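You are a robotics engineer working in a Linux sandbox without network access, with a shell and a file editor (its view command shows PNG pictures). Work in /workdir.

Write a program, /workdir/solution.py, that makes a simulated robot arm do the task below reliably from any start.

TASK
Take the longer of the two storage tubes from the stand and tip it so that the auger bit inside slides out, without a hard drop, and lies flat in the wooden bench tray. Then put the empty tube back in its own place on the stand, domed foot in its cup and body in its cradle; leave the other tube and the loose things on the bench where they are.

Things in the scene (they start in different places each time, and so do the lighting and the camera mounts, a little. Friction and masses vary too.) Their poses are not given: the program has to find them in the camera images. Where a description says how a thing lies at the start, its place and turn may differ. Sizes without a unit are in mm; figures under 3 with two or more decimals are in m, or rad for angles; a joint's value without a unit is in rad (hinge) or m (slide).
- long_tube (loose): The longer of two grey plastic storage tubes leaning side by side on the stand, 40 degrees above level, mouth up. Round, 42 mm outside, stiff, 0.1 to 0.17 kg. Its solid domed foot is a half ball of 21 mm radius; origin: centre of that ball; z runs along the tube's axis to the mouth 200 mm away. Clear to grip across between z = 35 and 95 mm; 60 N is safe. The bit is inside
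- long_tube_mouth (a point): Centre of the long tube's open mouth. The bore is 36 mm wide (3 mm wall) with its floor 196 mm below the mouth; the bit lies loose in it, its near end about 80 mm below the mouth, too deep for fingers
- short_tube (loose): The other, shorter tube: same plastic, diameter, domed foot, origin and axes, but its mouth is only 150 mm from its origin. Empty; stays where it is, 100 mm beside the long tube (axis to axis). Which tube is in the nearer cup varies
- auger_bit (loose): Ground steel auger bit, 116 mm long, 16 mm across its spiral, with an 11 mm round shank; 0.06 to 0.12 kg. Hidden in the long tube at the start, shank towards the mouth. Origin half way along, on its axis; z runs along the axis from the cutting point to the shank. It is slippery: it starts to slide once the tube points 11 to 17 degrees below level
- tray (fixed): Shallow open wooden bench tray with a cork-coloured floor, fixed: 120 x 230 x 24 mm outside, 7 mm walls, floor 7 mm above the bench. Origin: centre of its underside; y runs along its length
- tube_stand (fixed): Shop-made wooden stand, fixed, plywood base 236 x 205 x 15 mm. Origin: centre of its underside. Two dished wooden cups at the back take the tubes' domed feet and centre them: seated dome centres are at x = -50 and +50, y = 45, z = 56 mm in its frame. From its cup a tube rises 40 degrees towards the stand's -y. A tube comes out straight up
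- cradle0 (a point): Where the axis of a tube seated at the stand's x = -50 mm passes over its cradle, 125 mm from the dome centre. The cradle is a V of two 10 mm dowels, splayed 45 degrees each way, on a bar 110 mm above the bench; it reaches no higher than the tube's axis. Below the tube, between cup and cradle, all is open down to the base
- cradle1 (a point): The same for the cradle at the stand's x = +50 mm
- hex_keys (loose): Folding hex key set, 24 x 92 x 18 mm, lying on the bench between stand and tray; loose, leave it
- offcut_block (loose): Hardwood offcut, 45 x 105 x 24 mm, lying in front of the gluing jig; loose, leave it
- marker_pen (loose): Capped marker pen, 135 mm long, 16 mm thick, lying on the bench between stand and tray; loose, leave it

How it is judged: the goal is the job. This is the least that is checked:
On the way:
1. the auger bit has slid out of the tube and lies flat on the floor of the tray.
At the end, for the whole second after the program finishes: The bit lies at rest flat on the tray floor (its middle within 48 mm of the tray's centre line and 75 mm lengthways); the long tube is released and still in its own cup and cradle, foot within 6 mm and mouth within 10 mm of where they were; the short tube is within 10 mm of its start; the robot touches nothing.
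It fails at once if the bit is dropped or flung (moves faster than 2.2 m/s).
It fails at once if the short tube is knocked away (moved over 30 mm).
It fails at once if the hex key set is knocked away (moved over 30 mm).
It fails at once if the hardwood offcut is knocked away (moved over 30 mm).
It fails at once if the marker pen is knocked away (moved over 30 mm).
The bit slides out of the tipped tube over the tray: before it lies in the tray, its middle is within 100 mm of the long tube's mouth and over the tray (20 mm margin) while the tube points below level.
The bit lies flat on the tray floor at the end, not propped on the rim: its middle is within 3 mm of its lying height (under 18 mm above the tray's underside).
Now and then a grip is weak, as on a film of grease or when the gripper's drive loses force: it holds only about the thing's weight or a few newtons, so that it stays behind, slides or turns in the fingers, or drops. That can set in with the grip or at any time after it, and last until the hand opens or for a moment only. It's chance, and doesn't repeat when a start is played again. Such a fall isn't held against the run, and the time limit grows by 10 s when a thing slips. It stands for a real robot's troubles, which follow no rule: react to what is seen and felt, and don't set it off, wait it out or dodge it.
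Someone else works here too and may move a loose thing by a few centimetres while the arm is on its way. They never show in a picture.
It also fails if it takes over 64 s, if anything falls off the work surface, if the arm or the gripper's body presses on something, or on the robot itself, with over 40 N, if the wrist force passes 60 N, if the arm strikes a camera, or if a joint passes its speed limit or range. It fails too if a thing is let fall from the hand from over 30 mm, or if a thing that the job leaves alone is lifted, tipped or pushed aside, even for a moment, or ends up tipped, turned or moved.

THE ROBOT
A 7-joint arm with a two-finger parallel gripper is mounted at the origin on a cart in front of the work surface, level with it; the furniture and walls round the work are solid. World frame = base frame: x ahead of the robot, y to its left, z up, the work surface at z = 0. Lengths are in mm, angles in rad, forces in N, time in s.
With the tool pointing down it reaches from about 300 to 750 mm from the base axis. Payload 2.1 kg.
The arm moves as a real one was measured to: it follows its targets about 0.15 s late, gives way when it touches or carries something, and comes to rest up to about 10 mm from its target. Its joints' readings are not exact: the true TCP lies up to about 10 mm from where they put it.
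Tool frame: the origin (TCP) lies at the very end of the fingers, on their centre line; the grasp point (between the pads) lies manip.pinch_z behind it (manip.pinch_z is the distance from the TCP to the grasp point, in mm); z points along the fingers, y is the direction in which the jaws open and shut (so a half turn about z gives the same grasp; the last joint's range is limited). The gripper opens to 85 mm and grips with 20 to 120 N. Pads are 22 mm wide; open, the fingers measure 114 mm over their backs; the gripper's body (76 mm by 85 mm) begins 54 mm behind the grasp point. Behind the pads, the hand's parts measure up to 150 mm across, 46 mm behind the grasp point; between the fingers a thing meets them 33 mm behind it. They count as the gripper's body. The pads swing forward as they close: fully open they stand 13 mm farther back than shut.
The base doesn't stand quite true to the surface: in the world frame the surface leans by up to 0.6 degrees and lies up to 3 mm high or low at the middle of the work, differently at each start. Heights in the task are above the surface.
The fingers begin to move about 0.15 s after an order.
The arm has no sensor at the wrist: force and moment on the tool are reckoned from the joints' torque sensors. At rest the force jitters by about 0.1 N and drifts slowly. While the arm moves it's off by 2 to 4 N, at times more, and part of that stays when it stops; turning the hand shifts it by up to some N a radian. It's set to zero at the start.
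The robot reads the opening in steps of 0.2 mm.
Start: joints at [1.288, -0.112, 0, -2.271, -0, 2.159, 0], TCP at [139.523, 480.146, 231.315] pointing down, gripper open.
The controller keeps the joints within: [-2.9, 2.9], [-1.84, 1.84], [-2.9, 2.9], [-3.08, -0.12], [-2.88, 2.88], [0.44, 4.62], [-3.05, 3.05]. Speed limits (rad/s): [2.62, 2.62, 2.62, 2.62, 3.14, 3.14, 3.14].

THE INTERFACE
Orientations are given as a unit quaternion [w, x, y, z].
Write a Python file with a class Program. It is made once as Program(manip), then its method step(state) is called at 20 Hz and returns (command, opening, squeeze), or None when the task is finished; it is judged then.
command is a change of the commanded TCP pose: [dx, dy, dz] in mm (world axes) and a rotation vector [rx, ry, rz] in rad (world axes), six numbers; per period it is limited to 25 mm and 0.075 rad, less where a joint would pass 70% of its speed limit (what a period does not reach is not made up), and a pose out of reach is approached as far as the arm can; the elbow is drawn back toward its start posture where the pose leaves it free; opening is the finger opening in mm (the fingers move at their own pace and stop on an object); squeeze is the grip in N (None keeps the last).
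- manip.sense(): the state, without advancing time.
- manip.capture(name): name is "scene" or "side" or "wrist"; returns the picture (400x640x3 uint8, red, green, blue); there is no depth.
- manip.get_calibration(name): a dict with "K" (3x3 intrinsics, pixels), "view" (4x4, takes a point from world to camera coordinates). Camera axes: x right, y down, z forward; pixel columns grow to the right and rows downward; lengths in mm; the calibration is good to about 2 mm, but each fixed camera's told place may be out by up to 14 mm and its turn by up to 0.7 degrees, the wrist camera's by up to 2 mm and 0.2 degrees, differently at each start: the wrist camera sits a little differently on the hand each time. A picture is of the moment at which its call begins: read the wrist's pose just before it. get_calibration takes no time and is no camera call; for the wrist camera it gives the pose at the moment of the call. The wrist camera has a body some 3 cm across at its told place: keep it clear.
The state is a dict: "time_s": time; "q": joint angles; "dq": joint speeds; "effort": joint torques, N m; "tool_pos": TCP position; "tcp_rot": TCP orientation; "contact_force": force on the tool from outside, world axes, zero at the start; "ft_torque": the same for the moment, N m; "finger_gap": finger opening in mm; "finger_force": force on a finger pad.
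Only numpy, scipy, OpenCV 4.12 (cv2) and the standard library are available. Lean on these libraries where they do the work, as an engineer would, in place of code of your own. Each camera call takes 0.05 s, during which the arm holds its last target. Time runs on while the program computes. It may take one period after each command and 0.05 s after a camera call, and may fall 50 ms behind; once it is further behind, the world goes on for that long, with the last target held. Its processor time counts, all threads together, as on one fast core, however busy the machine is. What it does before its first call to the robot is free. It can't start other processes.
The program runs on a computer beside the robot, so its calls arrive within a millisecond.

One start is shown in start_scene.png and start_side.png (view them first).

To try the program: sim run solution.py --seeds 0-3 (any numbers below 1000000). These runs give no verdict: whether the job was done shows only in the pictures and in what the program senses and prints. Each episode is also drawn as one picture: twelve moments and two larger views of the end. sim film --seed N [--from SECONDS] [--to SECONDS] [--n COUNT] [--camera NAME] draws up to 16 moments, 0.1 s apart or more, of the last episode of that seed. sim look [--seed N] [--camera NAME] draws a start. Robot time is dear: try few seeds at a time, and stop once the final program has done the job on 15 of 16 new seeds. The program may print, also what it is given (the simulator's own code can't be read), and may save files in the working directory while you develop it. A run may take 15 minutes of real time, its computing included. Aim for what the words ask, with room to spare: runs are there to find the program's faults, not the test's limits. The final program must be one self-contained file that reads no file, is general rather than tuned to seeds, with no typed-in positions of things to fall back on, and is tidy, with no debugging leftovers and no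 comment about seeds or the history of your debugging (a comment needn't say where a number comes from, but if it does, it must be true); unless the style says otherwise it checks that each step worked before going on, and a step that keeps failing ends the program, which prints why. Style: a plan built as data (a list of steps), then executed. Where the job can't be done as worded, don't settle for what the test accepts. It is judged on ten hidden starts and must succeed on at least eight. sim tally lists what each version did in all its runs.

View /workdir/start_scene.png

View /workdir/start_side.png

```bash
cd /workdir; ls -la; sim --help; nproc; python3 -V
```

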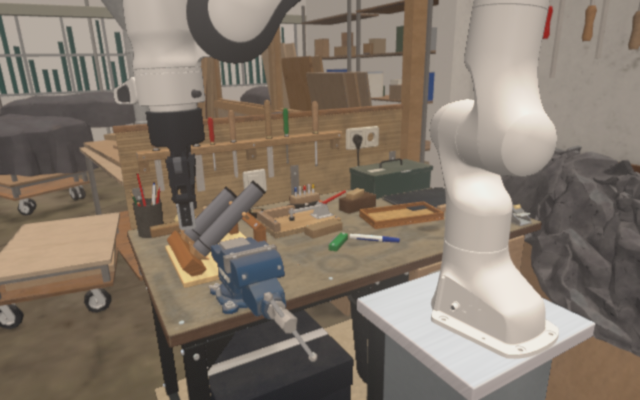

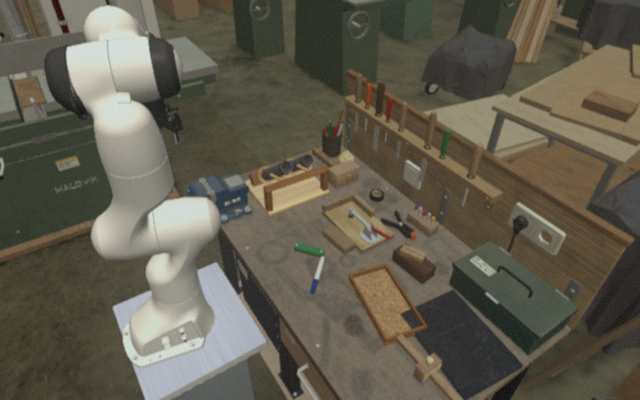

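```text
total 700
drwxr-xr-x  3 agent agent   4096 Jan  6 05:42 .
drwxr-xr-x 23 root  root    4096 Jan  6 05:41 ..
drwxr-xr-x  2 agent agent   4096 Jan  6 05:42 pics
-rw-r--r--  1 agent agent 280829 Jan  1  1970 start_scene.png
-rw-r--r--  1 agent agent 421803 Jan  1  1970 start_side.png
usage: sim [-h] {run,look,film,tally} ...

positional arguments:
  {run,look,film,tally}

options:
  -h, --help            show this help message and exit
4
Python 3.13.15
```

```bash
cd /workdir; for c in run look film tally; do sim $c --help; done; ls pics; python3 -c "import scipy,numpy,cv2;print(scipy.__version__,numpy.__version__)"; pip list 2>/dev/null
```

```bash
cd /workdir; mkdir -p d; cat > probe.py <<'E'
import numpy as np, cv2, pickle, time, os
class Program:
    def __init__(s,m):
        s.m=m
    def step(s,st):
        m=s.m
        print(st, m.pinch_z, [a for a in dir(m) if not a.startswith('_')])
        D={'st':st}
        for n in ('scene','side','wrist'):
            c=m.get_calibration(n); D[n]=(m.capture(n),c); print(n,c)
        k=len(os.listdir('d'))
        pickle.dump(D,open('d/p%d.pkl'%k,'wb'))
        return None
E
sim run probe.py --seeds 0; ls d pics
```

```text
usage: sim run [-h] [--seeds SEEDS] [--film] program

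positional arguments:
  program

options:
  -h, --help     show this help message and exit
  --seeds SEEDS
  --film
usage: sim look [-h] [--seed SEED] [--camera CAMERA]

options:
  -h, --help       show this help message and exit
  --seed SEED
  --camera CAMERA
usage: sim film [-h] [--seed SEED] [--from START] [--to STOP] [--n N]
                [--camera CAMERA]

options:
  -h, --help       show this help message and exit
  --seed SEED
  --from START
  --to STOP
  --n N
  --camera CAMERA
usage: sim tally [-h] [program]

positional arguments:
  program

options:
  -h, --help  show this help message and exit
1.16.1 2.3.5
```

```text
seed 0: ran (1.45 s)
  peaks (forces smoothed over 0.04 s; joint_speed as a share of its limit): {'wrist_N': 0.04, 'joint_speed': 0.0}
  printed:
    {'time_s': 0.0, 'q': array([ 1.28798548e+00, -1.12617922e-01,  2.76965568e-05, -2.27328422e+00,
           -1.22841188e-07,  2.15921324e+00,  2.71159231e-05]), 'dq': array([-1.28788647e-03, -5.17247640e-04, -9.83067346e-04, -4.16073002e-05,
            5.46479042e-04,  1.93871324e-03,  6.66289328e-04]), 'effort': array([ -0.09095896, -26.92933614,  -0.14943033,  23.16787425,
             0.65138755,   2.48782505,   0.04117011]), 'tool_pos': array([139.25213251, 479.23623611, 230.69944656]), 'tcp_rot': array([ 4.37504566e-04,  7.99704572e-01,  6.00393263e-01, -5.80032142e-04]), 'contact_force': array([0., 0., 0.]), 'ft_torque': array([-0.00258385, -0.00167133, -0.00388652]), 'finger_force': 0.0, 'finger_gap': 85.44} 18.700000000000003 ['MotionError', 'capture', 'get_calibration', 'pinch_z', 'sense']
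    scene {'K': array([[422.96661118,   0.        , 315.62425239],
           [  0.        , 422.96661118, 201.7962533 ],
           [  0.        ,   0.        ,   1.        ]]), 'view': array([[-4.96181533e-01, -8.67515288e-01, -3.49443861e-02,
             2.68513502e+02],
           [-2.33127273e-01,  1.71893096e-01, -9.57133448e-01,
             2.11971110e+02],
           [ 8.36334598e-01, -4.66765453e-01, -2.87531653e-01,
             8.11457526e+02],
           [ 0.00000000e+00,  0.00000000e+00,  0.00000000e+00,
             1.00000000e+00]])}
    side {'K': array([[444.00209625,   0.        , 324.57686293],
           [  0.        , 444.00209625, 198.18634496],
           [  0.        ,   0.        ,   1.        ]]), 'view': array([[ 8.27268172e-01, -5.61074915e-01, -2.86759720e-02,
            -3.30224243e+02],
           [-3.75474048e-01, -5.14201015e-01, -7.71113841e-01,
             3.01921530e+02],
           [ 4.17907419e-01,  6.48685021e-01, -6.36051203e-01,
             1.15807514e+03],
           [ 0.00000000e+00,  0.00000000e+00,  0.00000000e+00,
             1.00000000e+00]])}
    wrist {'K': array([[344.38730782,   0.        , 317.58007742],
           [  0.        , 344.38730782, 194.92337959],
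           [  0.        ,   0.        ,   1.        ]]), 'view': array([[-9.60059717e-01,  2.79792642e-01,  1.19049370e-03,
            -8.97642113e-01],
           [ 2.64768356e-01,  9.07114412e-01,  3.27171454e-01,
            -5.14743464e+02],
           [ 9.04602515e-02,  3.14419339e-01, -9.44964244e-01,
             2.16625011e+02],
           [ 0.00000000e+00,  0.00000000e+00,  0.00000000e+00,
             1.00000000e+00]])}
1 run
d:
p0.pkl

pics:
```

```bash
cd /workdir; sim run probe.py --seeds 1-5 >/dev/null; ls -R . ; cat > v.py <<'E'
import pickle,cv2,numpy as np
from scipy.spatial.transform import Rotation as R
np.set_printoptions(precision=3,suppress=True)
ims={n:[] for n in ('scene','side','wrist')}
for k in range(6):
    D=pickle.load(open(f'd/p{k}.pkl','rb'))
    for n in ims:
        ims[n].append(D[n][0][:,:,::-1]); T=np.linalg.inv(D[n][1]['view']); print(k,n,T[:3,3],T[:3,2],D[n][1]['K'][0,0])
    st=D['st'];Rt=R.from_quat(st['tcp_rot'],scalar_first=True).as_matrix()
    print(st['tool_pos'],Rt.T@(T[:3,3]-st['tool_pos']));print(Rt.T@T[:3,:3])
for n in ims:
    a=ims[n];cv2.imwrite(f'd/{n}.png',np.vstack([np.hstack(a[i:i+2]) for i in (0,2,4)]))
E
python3 v.py
```

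View /workdir/d/side.png

View /workdir/d/scene.png

View /workdir/d/wrist.png

```text
.:
d
pics
probe.py
start_scene.png
start_side.png

./d:
p0.pkl
p1.pkl
p2.pkl
p3.pkl
p4.pkl
p5.pkl

./pics:
0 scene [-496.002  575.264  445.587] [ 0.836 -0.467 -0.288] 422.96661118377455
0 side [ -97.42  -781.258  959.941] [ 0.418  0.649 -0.636] 444.0020962546425
0 wrist [115.83  399.071 373.113] [ 0.09   0.314 -0.945] 344.38730782054597
[139.252 479.236 230.699] [ -83.723   -0.121 -142.292]
[[ 0.001  0.944  0.329]
 [-1.     0.001 -0.001]
 [-0.001 -0.329  0.944]]
1 scene [-495.516  596.098  435.113] [ 0.854 -0.446 -0.268] 422.96661118377455
1 side [-107.831 -773.558  970.27 ] [ 0.43   0.637 -0.639] 444.0020962546425
1 wrist [115.835 399.07  373.113] [ 0.09   0.314 -0.945] 344.38730782054597
[139.258 479.242 230.694] [ -83.728   -0.122 -142.299]
[[ 0.001  0.944  0.329]
 [-1.     0.001 -0.001]
 [-0.001 -0.329  0.944]]
2 scene [-504.086  580.821  441.83 ] [ 0.842 -0.453 -0.292] 422.96661118377455
2 side [ -74.211 -778.657  975.131] [ 0.418  0.661 -0.623] 444.0020962546425
2 wrist [115.829 399.071 373.113] [ 0.09   0.314 -0.945] 344.38730782054597
[139.245 479.253 230.696] [ -83.732   -0.113 -142.3  ]
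[[ 0.001  0.945  0.329]
 [-1.     0.001 -0.001]
 [-0.001 -0.329  0.945]]
3 scene [-483.287  607.228  471.158] [ 0.833 -0.461 -0.306] 422.96661118377455
3 side [ -84.355 -771.465  995.164] [ 0.42   0.633 -0.65 ] 444.0020962546425
3 wrist [115.832 399.073 373.113] [ 0.09   0.314 -0.945] 344.38730782054597
[139.253 479.251 230.698] [ -83.732   -0.122 -142.295]
[[ 0.001  0.944  0.329]
 [-1.     0.001 -0.001]
 [-0.001 -0.329  0.944]]
4 scene [-472.817  598.697  442.327] [ 0.847 -0.446 -0.289] 422.96661118377455
4 side [ -71.591 -771.2    990.897] [ 0.401  0.625 -0.67 ] 444.0020962546425
4 wrist [115.831 399.073 373.113] [ 0.09   0.314 -0.945] 344.38730782054597
[139.256 479.241 230.687] [ -83.725   -0.125 -142.305]
[[ 0.001  0.944  0.329]
 [-1.     0.001 -0.001]
 [-0.001 -0.329  0.944]]
5 scene [-487.17   607.037  442.991] [ 0.855 -0.448 -0.259] 422.96661118377455
5 side [ -72.042 -790.238  967.207] [ 0.394  0.669 -0.63 ] 444.0020962546425
5 wrist [115.829 399.071 373.114] [ 0.09   0.314 -0.945] 344.38730782054597
[139.246 479.228 230.688] [ -83.717   -0.124 -142.303]
[[ 0.001  0.944  0.329]
 [-1.     0.001 -0.001]
 [-0.001 -0.329  0.944]]
```

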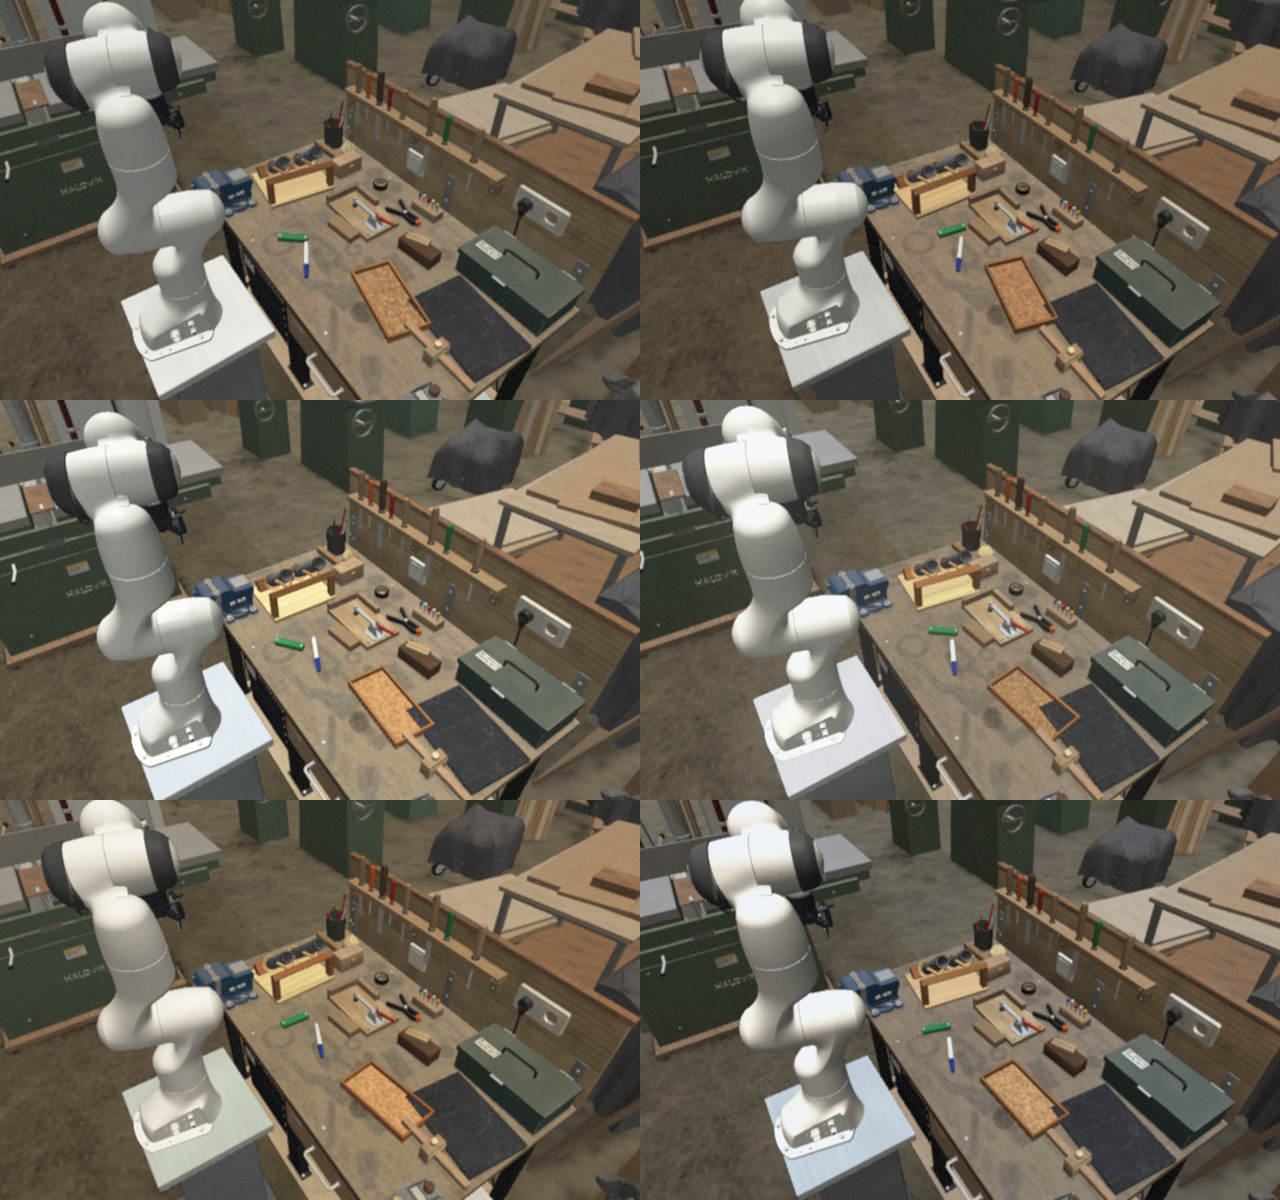

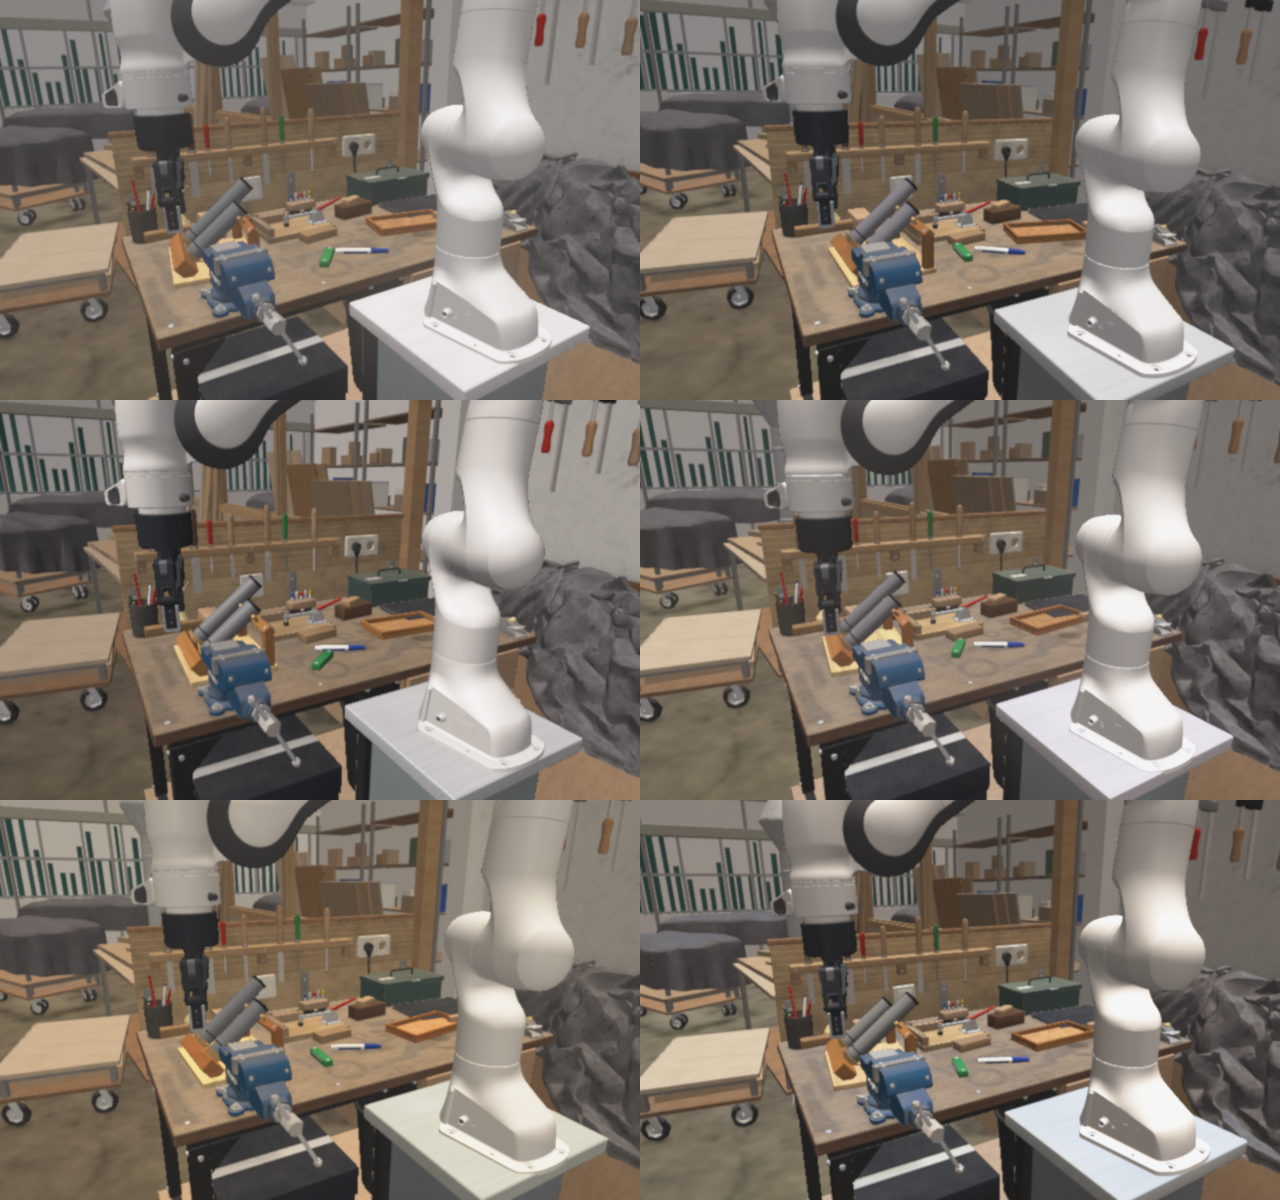

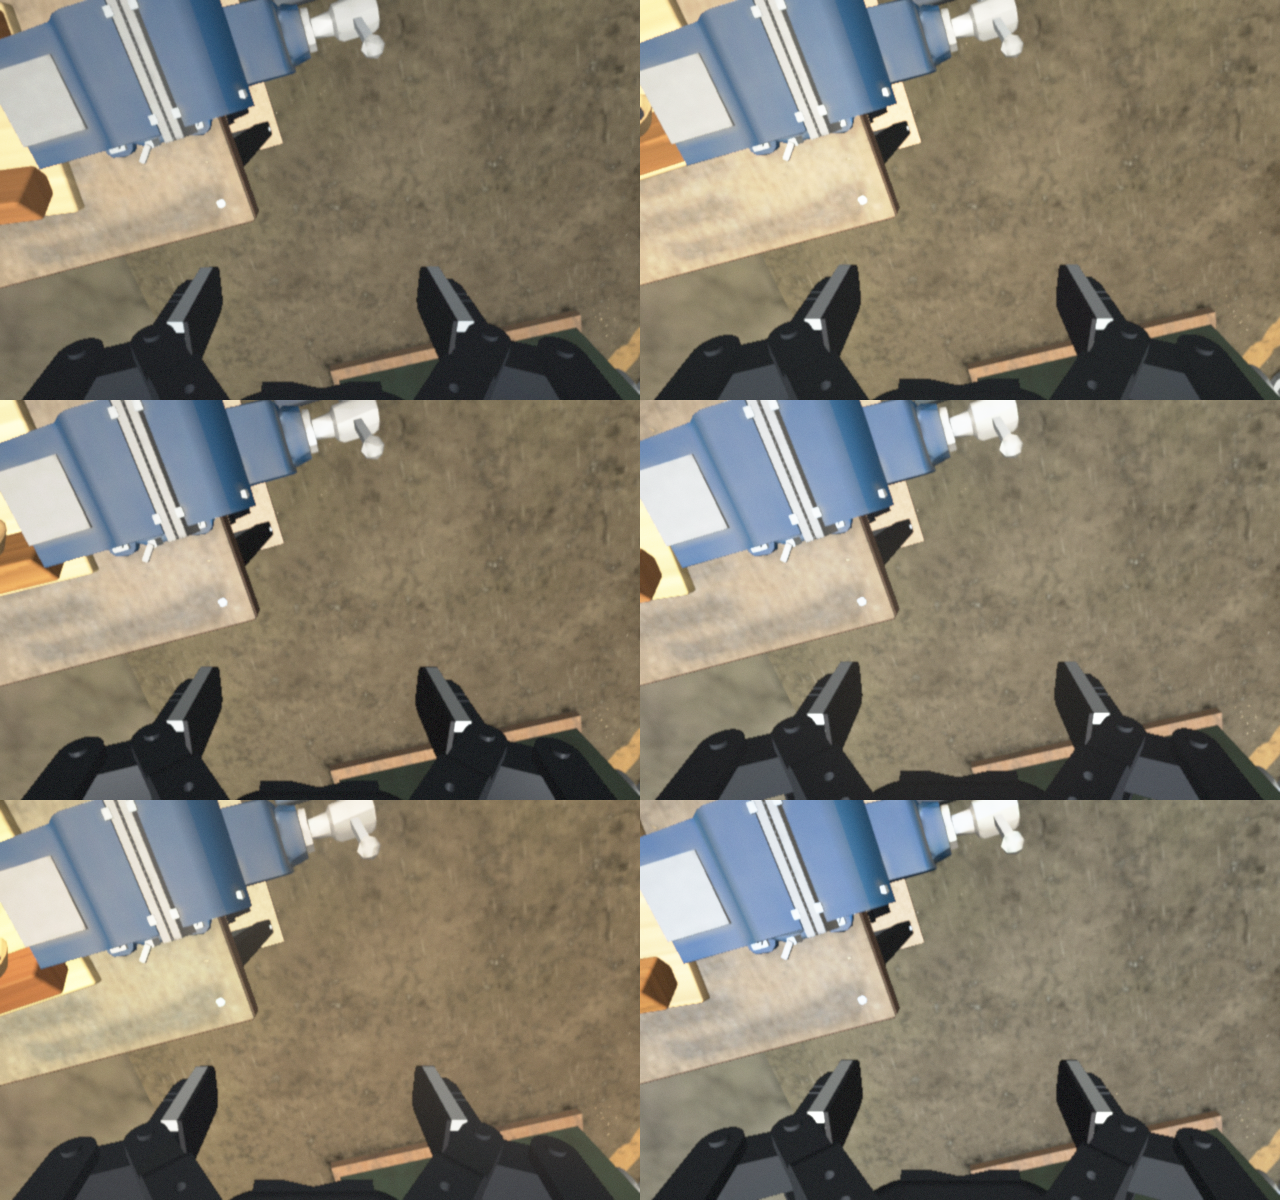

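```bash
cd /workdir; cat > v2.py <<'E'
import pickle,cv2,numpy as np
def ortho(im,c,z,x0=200,x1=900,y0=-550,y1=550,s=0.6):
    ys=np.arange(y1,y0,-1/s);xs=np.arange(x1,x0,-1/s)
    Y,X=np.meshgrid(ys,xs);P=np.stack([X,Y,np.full_like(X,z),np.ones_like(X)],-1)@c['view'].T
    u=P[...,:3]@c['K'].T;u=(u[...,:2]/u[...,2:]).astype(np.float32)
    o=cv2.remap(im,u[...,0],u[...,1],cv2.INTER_CUBIC)
    for x in range(x0,x1,100): cv2.putText(o,str(x),(0,int((x1-x)*s)),0,.4,(0,255,255));cv2.line(o,(0,int((x1-x)*s)),(10,int((x1-x)*s)),(0,255,255))
    for y in range(-500,y1,100): cv2.putText(o,'|'+str(y),(int((y1-y)*s),10),0,.4,(0,255,255))
    return o
a=[]
for k in range(6):
    D=pickle.load(open(f'd/p{k}.pkl','rb'))
    a.append(ortho(D['side'][0][:,:,::-1],D['side'][1],15))
cv2.imwrite('d/o.png',np.vstack([np.hstack(a[i:i+2]) for i in (0,2,4)]))
E
python3 v2.py
```

View /workdir/d/o.png

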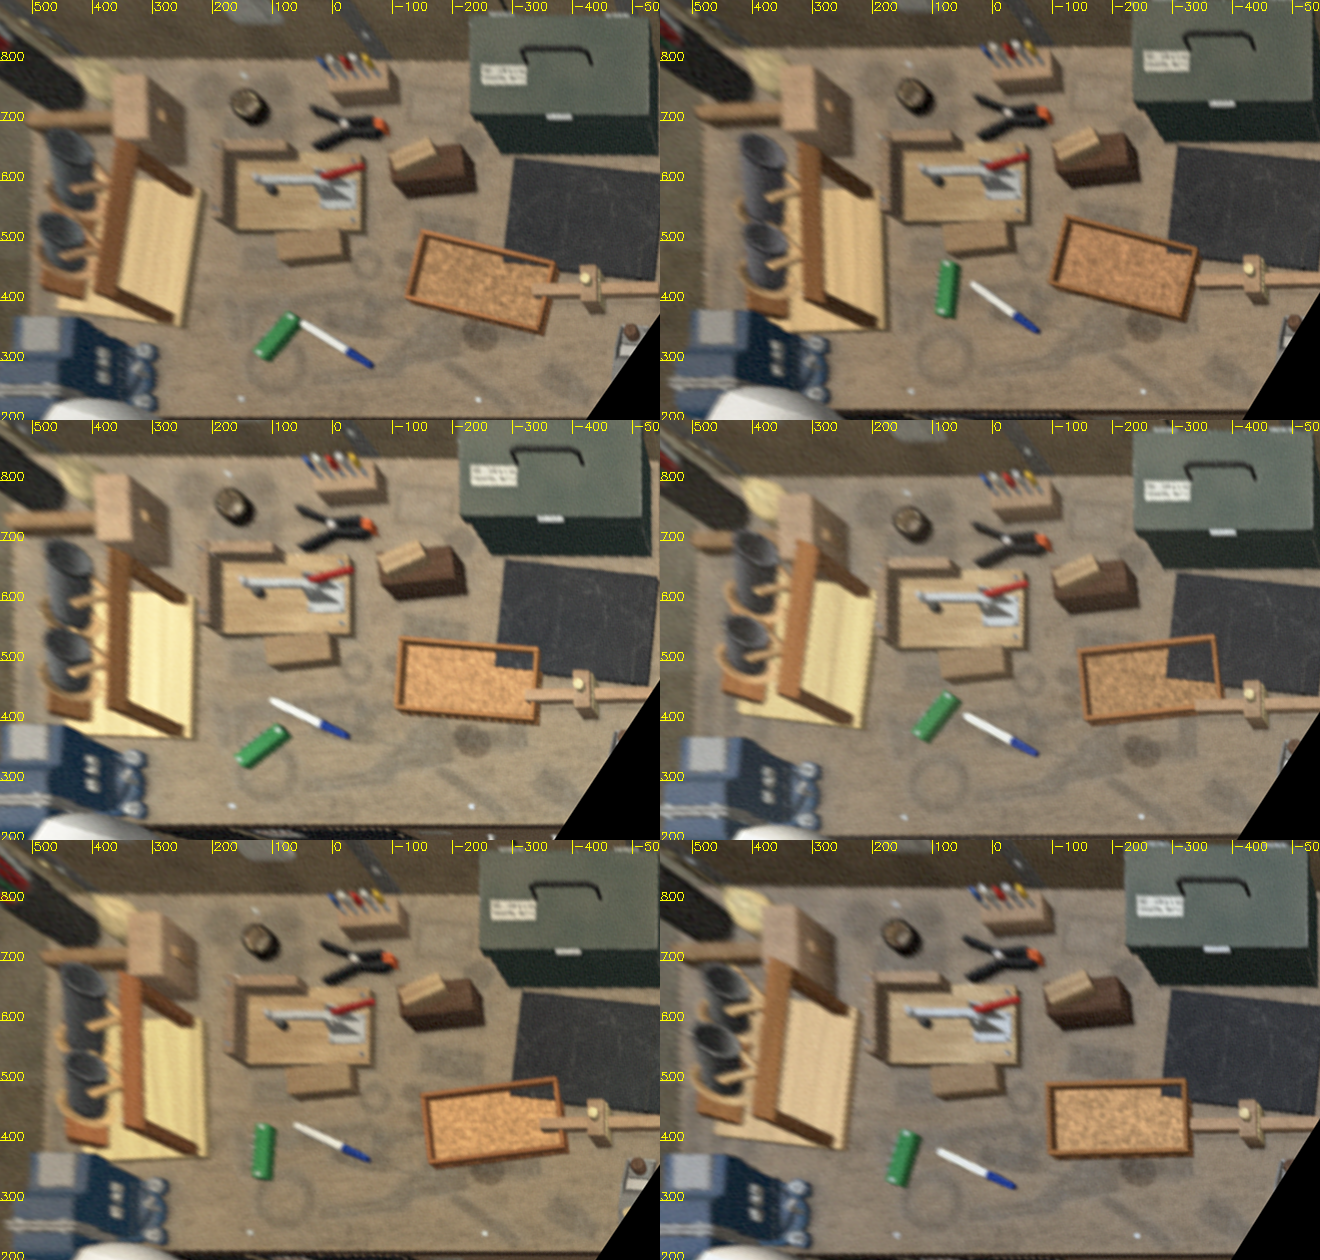

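```bash
cd /workdir; cat > probe2.py <<'E'
import numpy as np, cv2, pickle, os
from scipy.spatial.transform import Rotation as R
def hand(yaw,lean):
    # yaw: heading of tool x; lean>0: fingers point towards the heading
    return R.from_euler('z',yaw)*R.from_euler('y',-lean)*R.from_euler('x',np.pi)
class Program:
    def __init__(s,m):
        s.m=m; s.g=s.run(); s.shots=[]; s.log=[]
    def step(s,st):
        s.st=st
        c=next(s.g,None)
        if c is None:
            pickle.dump((s.shots,s.log),open('d/q%d.pkl'%len([f for f in os.listdir('d') if f[0]=='q']),'wb'));return None
        s.log.append((st,s.p.copy(),s.r.as_quat()))
        return c,85,60
    def move(s,p,r,T):
        p0,r0=s.p,s.r; dv=(r*r0.inv()).as_rotvec(); n=int(T*20)
        for i in range(1,n+1):
            u=i/n;u=u*u*(3-2*u)
            pn=p0+(np.array(p)-p0)*u; rn=R.from_rotvec(dv*u)*r0
            c=np.r_[pn-s.p,(rn*s.r.inv()).as_rotvec()]; s.p,s.r=pn,rn
            yield c
        for i in range(12): yield np.zeros(6)
        print(np.round(s.st['tool_pos']-s.p,1),np.round(np.degrees((R.from_quat(s.st['tcp_rot'],scalar_first=True)*s.r.inv()).as_rotvec()),2),np.round(s.st['q'],2),s.st['contact_force'].round(1))
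    def shot(s,names=('wrist',)):
        for n in names:
            c=s.m.get_calibration(n); s.shots.append((n,s.m.capture(n),c,s.m.sense()))
    def run(s):
        s.p=s.st['tool_pos'].copy(); s.r=R.from_quat(s.st['tcp_rot'],scalar_first=True)
        s.shot(('side','scene'))
        d=np.radians
        yield from s.move([400,250,330],hand(d(-10),0),2)
        yield from s.move([440,-230,170],hand(d(-90),0),2.5)
        s.shot()
        yield from s.move([440,-210,100],hand(d(-90),d(-15)),1)
        s.shot()
        yield from s.move([460,100,280],hand(d(-90),d(0)),1.5)
        yield from s.move([480,300,280],hand(d(-90),d(0)),1.5)
        s.shot()
        yield from s.move([480,370,230],hand(d(-90),d(25)),1.5)
        s.shot()
        yield from s.move([480,390,190],hand(d(-90),d(40)),1)
        s.shot(('wrist','side','scene'))
E
sim run probe2.py --seeds 0-1; ls pics
cat > v3.py <<'E'
import pickle,cv2,numpy as np,sys
S,L=pickle.load(open(sys.argv[1],'rb'))
a=[s[1][:,:,::-1] for s in S[2:]]
if len(a)%2:a.append(a[0]*0)
cv2.imwrite('d/o.png',np.vstack([np.hstack(a[i:i+2]) for i in range(0,len(a),2)]))
E
python3 v3.py d/q0.pkl
```

View /workdir/d/o.png

```text
seed 0: ran (16.95 s)
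  peaks (forces smoothed over 0.04 s; joint_speed as a share of its limit): {'wrist_N': 1.61, 'joint_speed': 0.31}
  printed:
    [ 0.   1.6 -1.7] [ 1.   -0.92  0.86] [ 0.75 -0.29 -0.17 -2.21 -0.05  1.94  0.76] [ 2.4 -3.8 -1.9]
    [-6.5  2.4  0.9] [-0.33  0.87  1.15] [-0.14 -0.05 -0.34 -2.37 -0.04  2.31  1.1 ] [-1.  -7.8 -1.5]
    [-3.2  0.  -0.9] [-1.28  0.46 -0.3 ] [-0.35  0.15 -0.18 -2.31  0.31  2.31  0.82] [-0.8 -7.6 -2.5]
    [-0.1  1.7 -1. ] [ 0.66 -0.95  0.52] [-0.03 -0.27  0.23 -2.3   0.08  2.06  1.72] [-1.  -7.8 -0.7]
    [-1.5  1.4 -1.4] [ 1.11 -0.42  0.51] [ 0.31  0.03  0.25 -1.99  0.01  2.03  2.12] [-1.8 -7.3 -1.7]
    [-0.5  0.2 -1.9] [ 1.1  -0.1   0.55] [ 0.71  0.45  0.09 -1.52 -0.33  1.65  2.44] [-1.1 -7.4  1.2]
    [ 0.1 -0.1 -1.8] [ 1.24 -0.05  0.21] [ 0.92  0.75 -0.07 -1.18 -0.38  1.4   2.46] [-2.4 -7.8  1.4]
seed 1: ran (16.95 s)
  peaks (forces smoothed over 0.04 s; joint_speed as a share of its limit): {'wrist_N': 1.61, 'joint_speed': 0.31}
  printed:
    [ 0.   1.6 -1.7] [ 0.99 -0.92  0.86] [ 0.75 -0.29 -0.17 -2.21 -0.05  1.94  0.76] [-4.   2.9 -1.1]
    [-6.5  2.4  0.9] [-0.33  0.87  1.15] [-0.14 -0.05 -0.34 -2.37 -0.04  2.31  1.1 ] [-3.9  4.   1.1]
    [-3.2 -0.  -0.9] [-1.28  0.46 -0.3 ] [-0.35  0.15 -0.18 -2.31  0.31  2.31  0.82] [-4.5  3.4  0.8]
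    [-0.1  1.7 -1. ] [ 0.67 -0.94  0.52] [-0.03 -0.27  0.23 -2.3   0.08  2.06  1.72] [-3.3  5.8  0.5]
    [-1.5  1.5 -1.3] [ 1.12 -0.42  0.5 ] [ 0.31  0.03  0.25 -1.99  0.01  2.03  2.12] [-2.7  3.3 -0.3]
    [-0.5  0.2 -1.9] [ 1.1  -0.1   0.55] [ 0.71  0.45  0.09 -1.52 -0.33  1.65  2.44] [-2.7  7.  -2.4]
    [ 0.1 -0.1 -1.8] [ 1.25 -0.06  0.21] [ 0.92  0.75 -0.07 -1.18 -0.38  1.4   2.46] [-2.5  4.9 -2.4]
seed 0 drawn, picture: /workdir/pics/film_8_0.png
seed 1 drawn, picture: /workdir/pics/film_8_1.png
2 run
film_8_0.png
film_8_1.png
```

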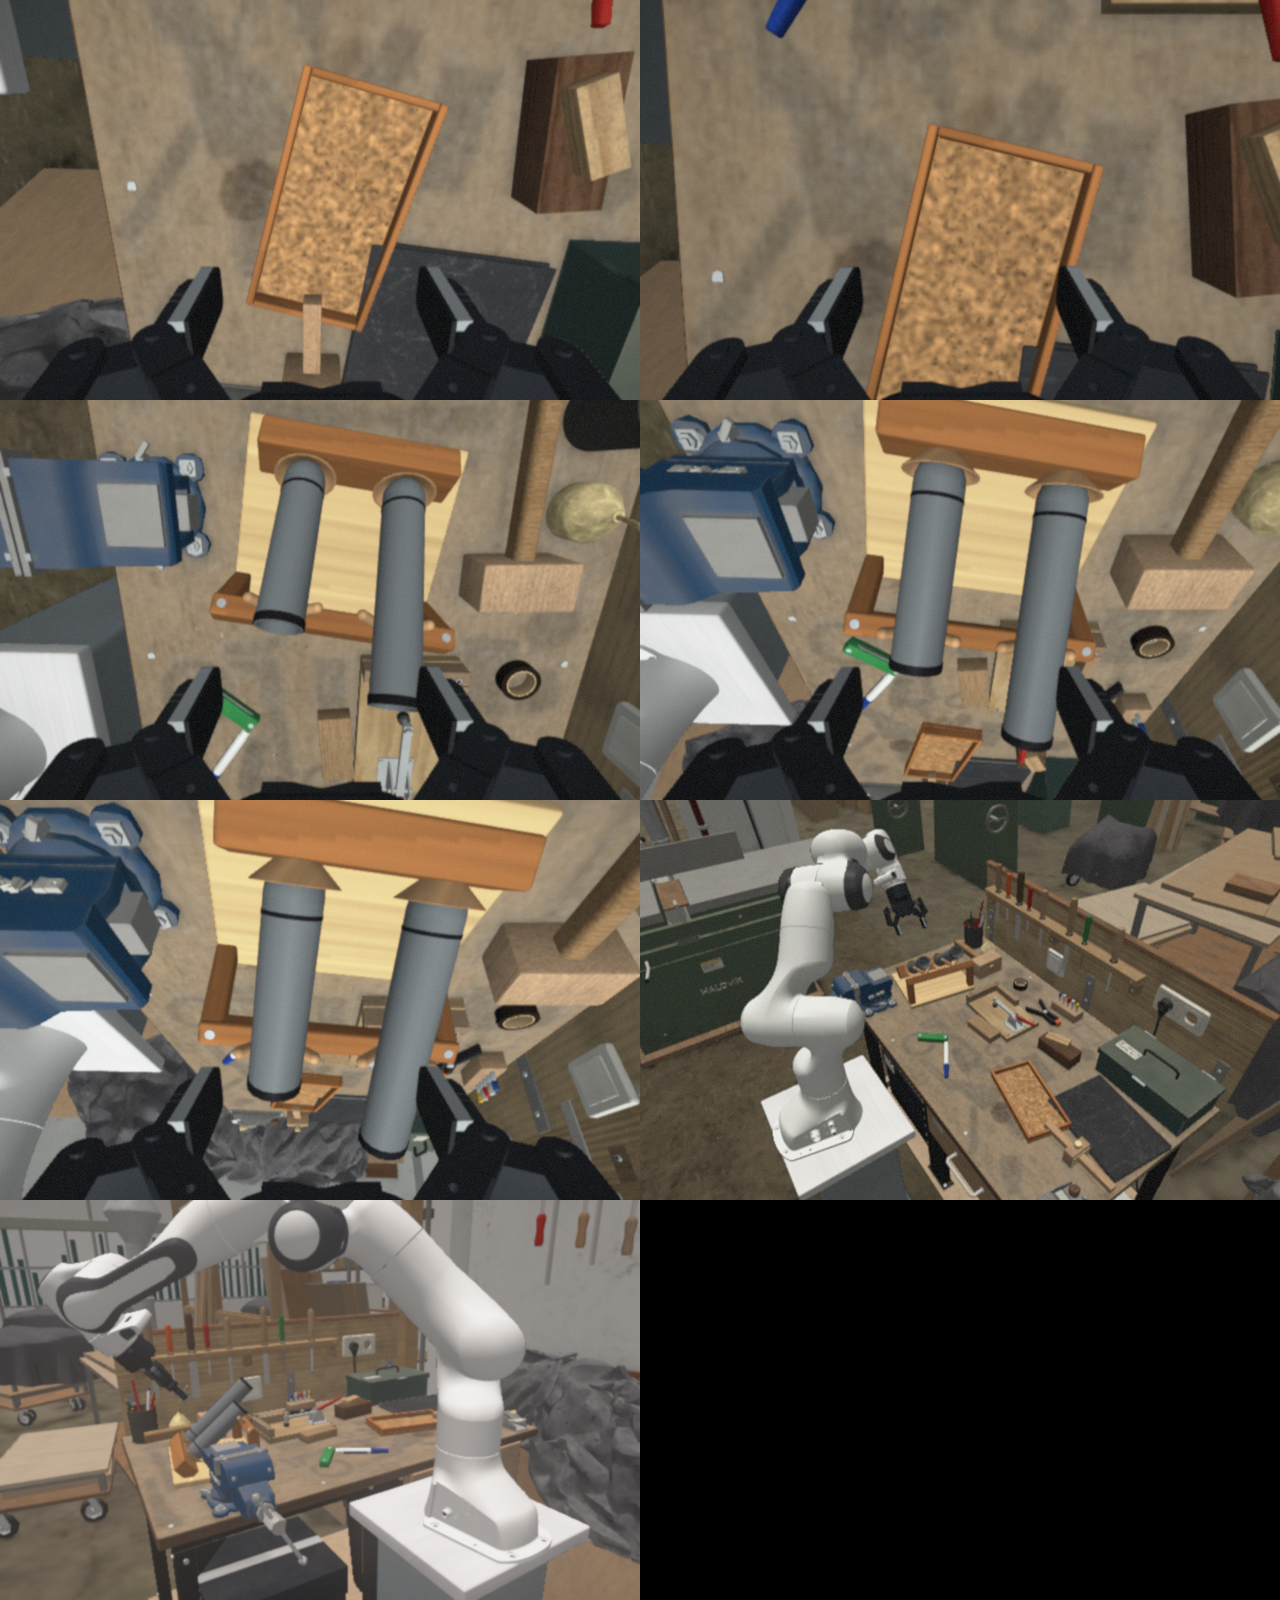

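```bash
cd /workdir; cat > v4.py <<'E'
import pickle,cv2,numpy as np
a=[]
for k in range(6):
    D=pickle.load(open(f'd/p{k}.pkl','rb'))
    im=cv2.GaussianBlur(D['side'][0].astype(np.float32),(0,0),1)+8
    rg=np.log(im[...,0]/im[...,1]);rb=np.log(im[...,0]/im[...,2])
    c=(slice(120,360),slice(200,480))
    a.append(np.hstack([D['side'][0][c][:,:,::-1]]+[cv2.applyColorMap(np.clip((f[c]+.2*s)/s/1.2*255,0,255).astype(np.uint8),cv2.COLORMAP_TURBO) for f,s in((rg,.5),(rb,1))]))
cv2.imwrite('d/o.png',np.vstack([np.hstack(a[i:i+2]) for i in (0,2,4)]))
S,L=pickle.load(open('d/q1.pkl','rb'))
cv2.imwrite('d/o2.png',np.vstack([cv2.resize(S[i][1][:,:,::-1],None,fx=2,fy=2,interpolation=cv2.INTER_CUBIC) for i in (4,6)]))
E
python3 v4.py
```

View /workdir/d/o.png

View /workdir/d/o2.png

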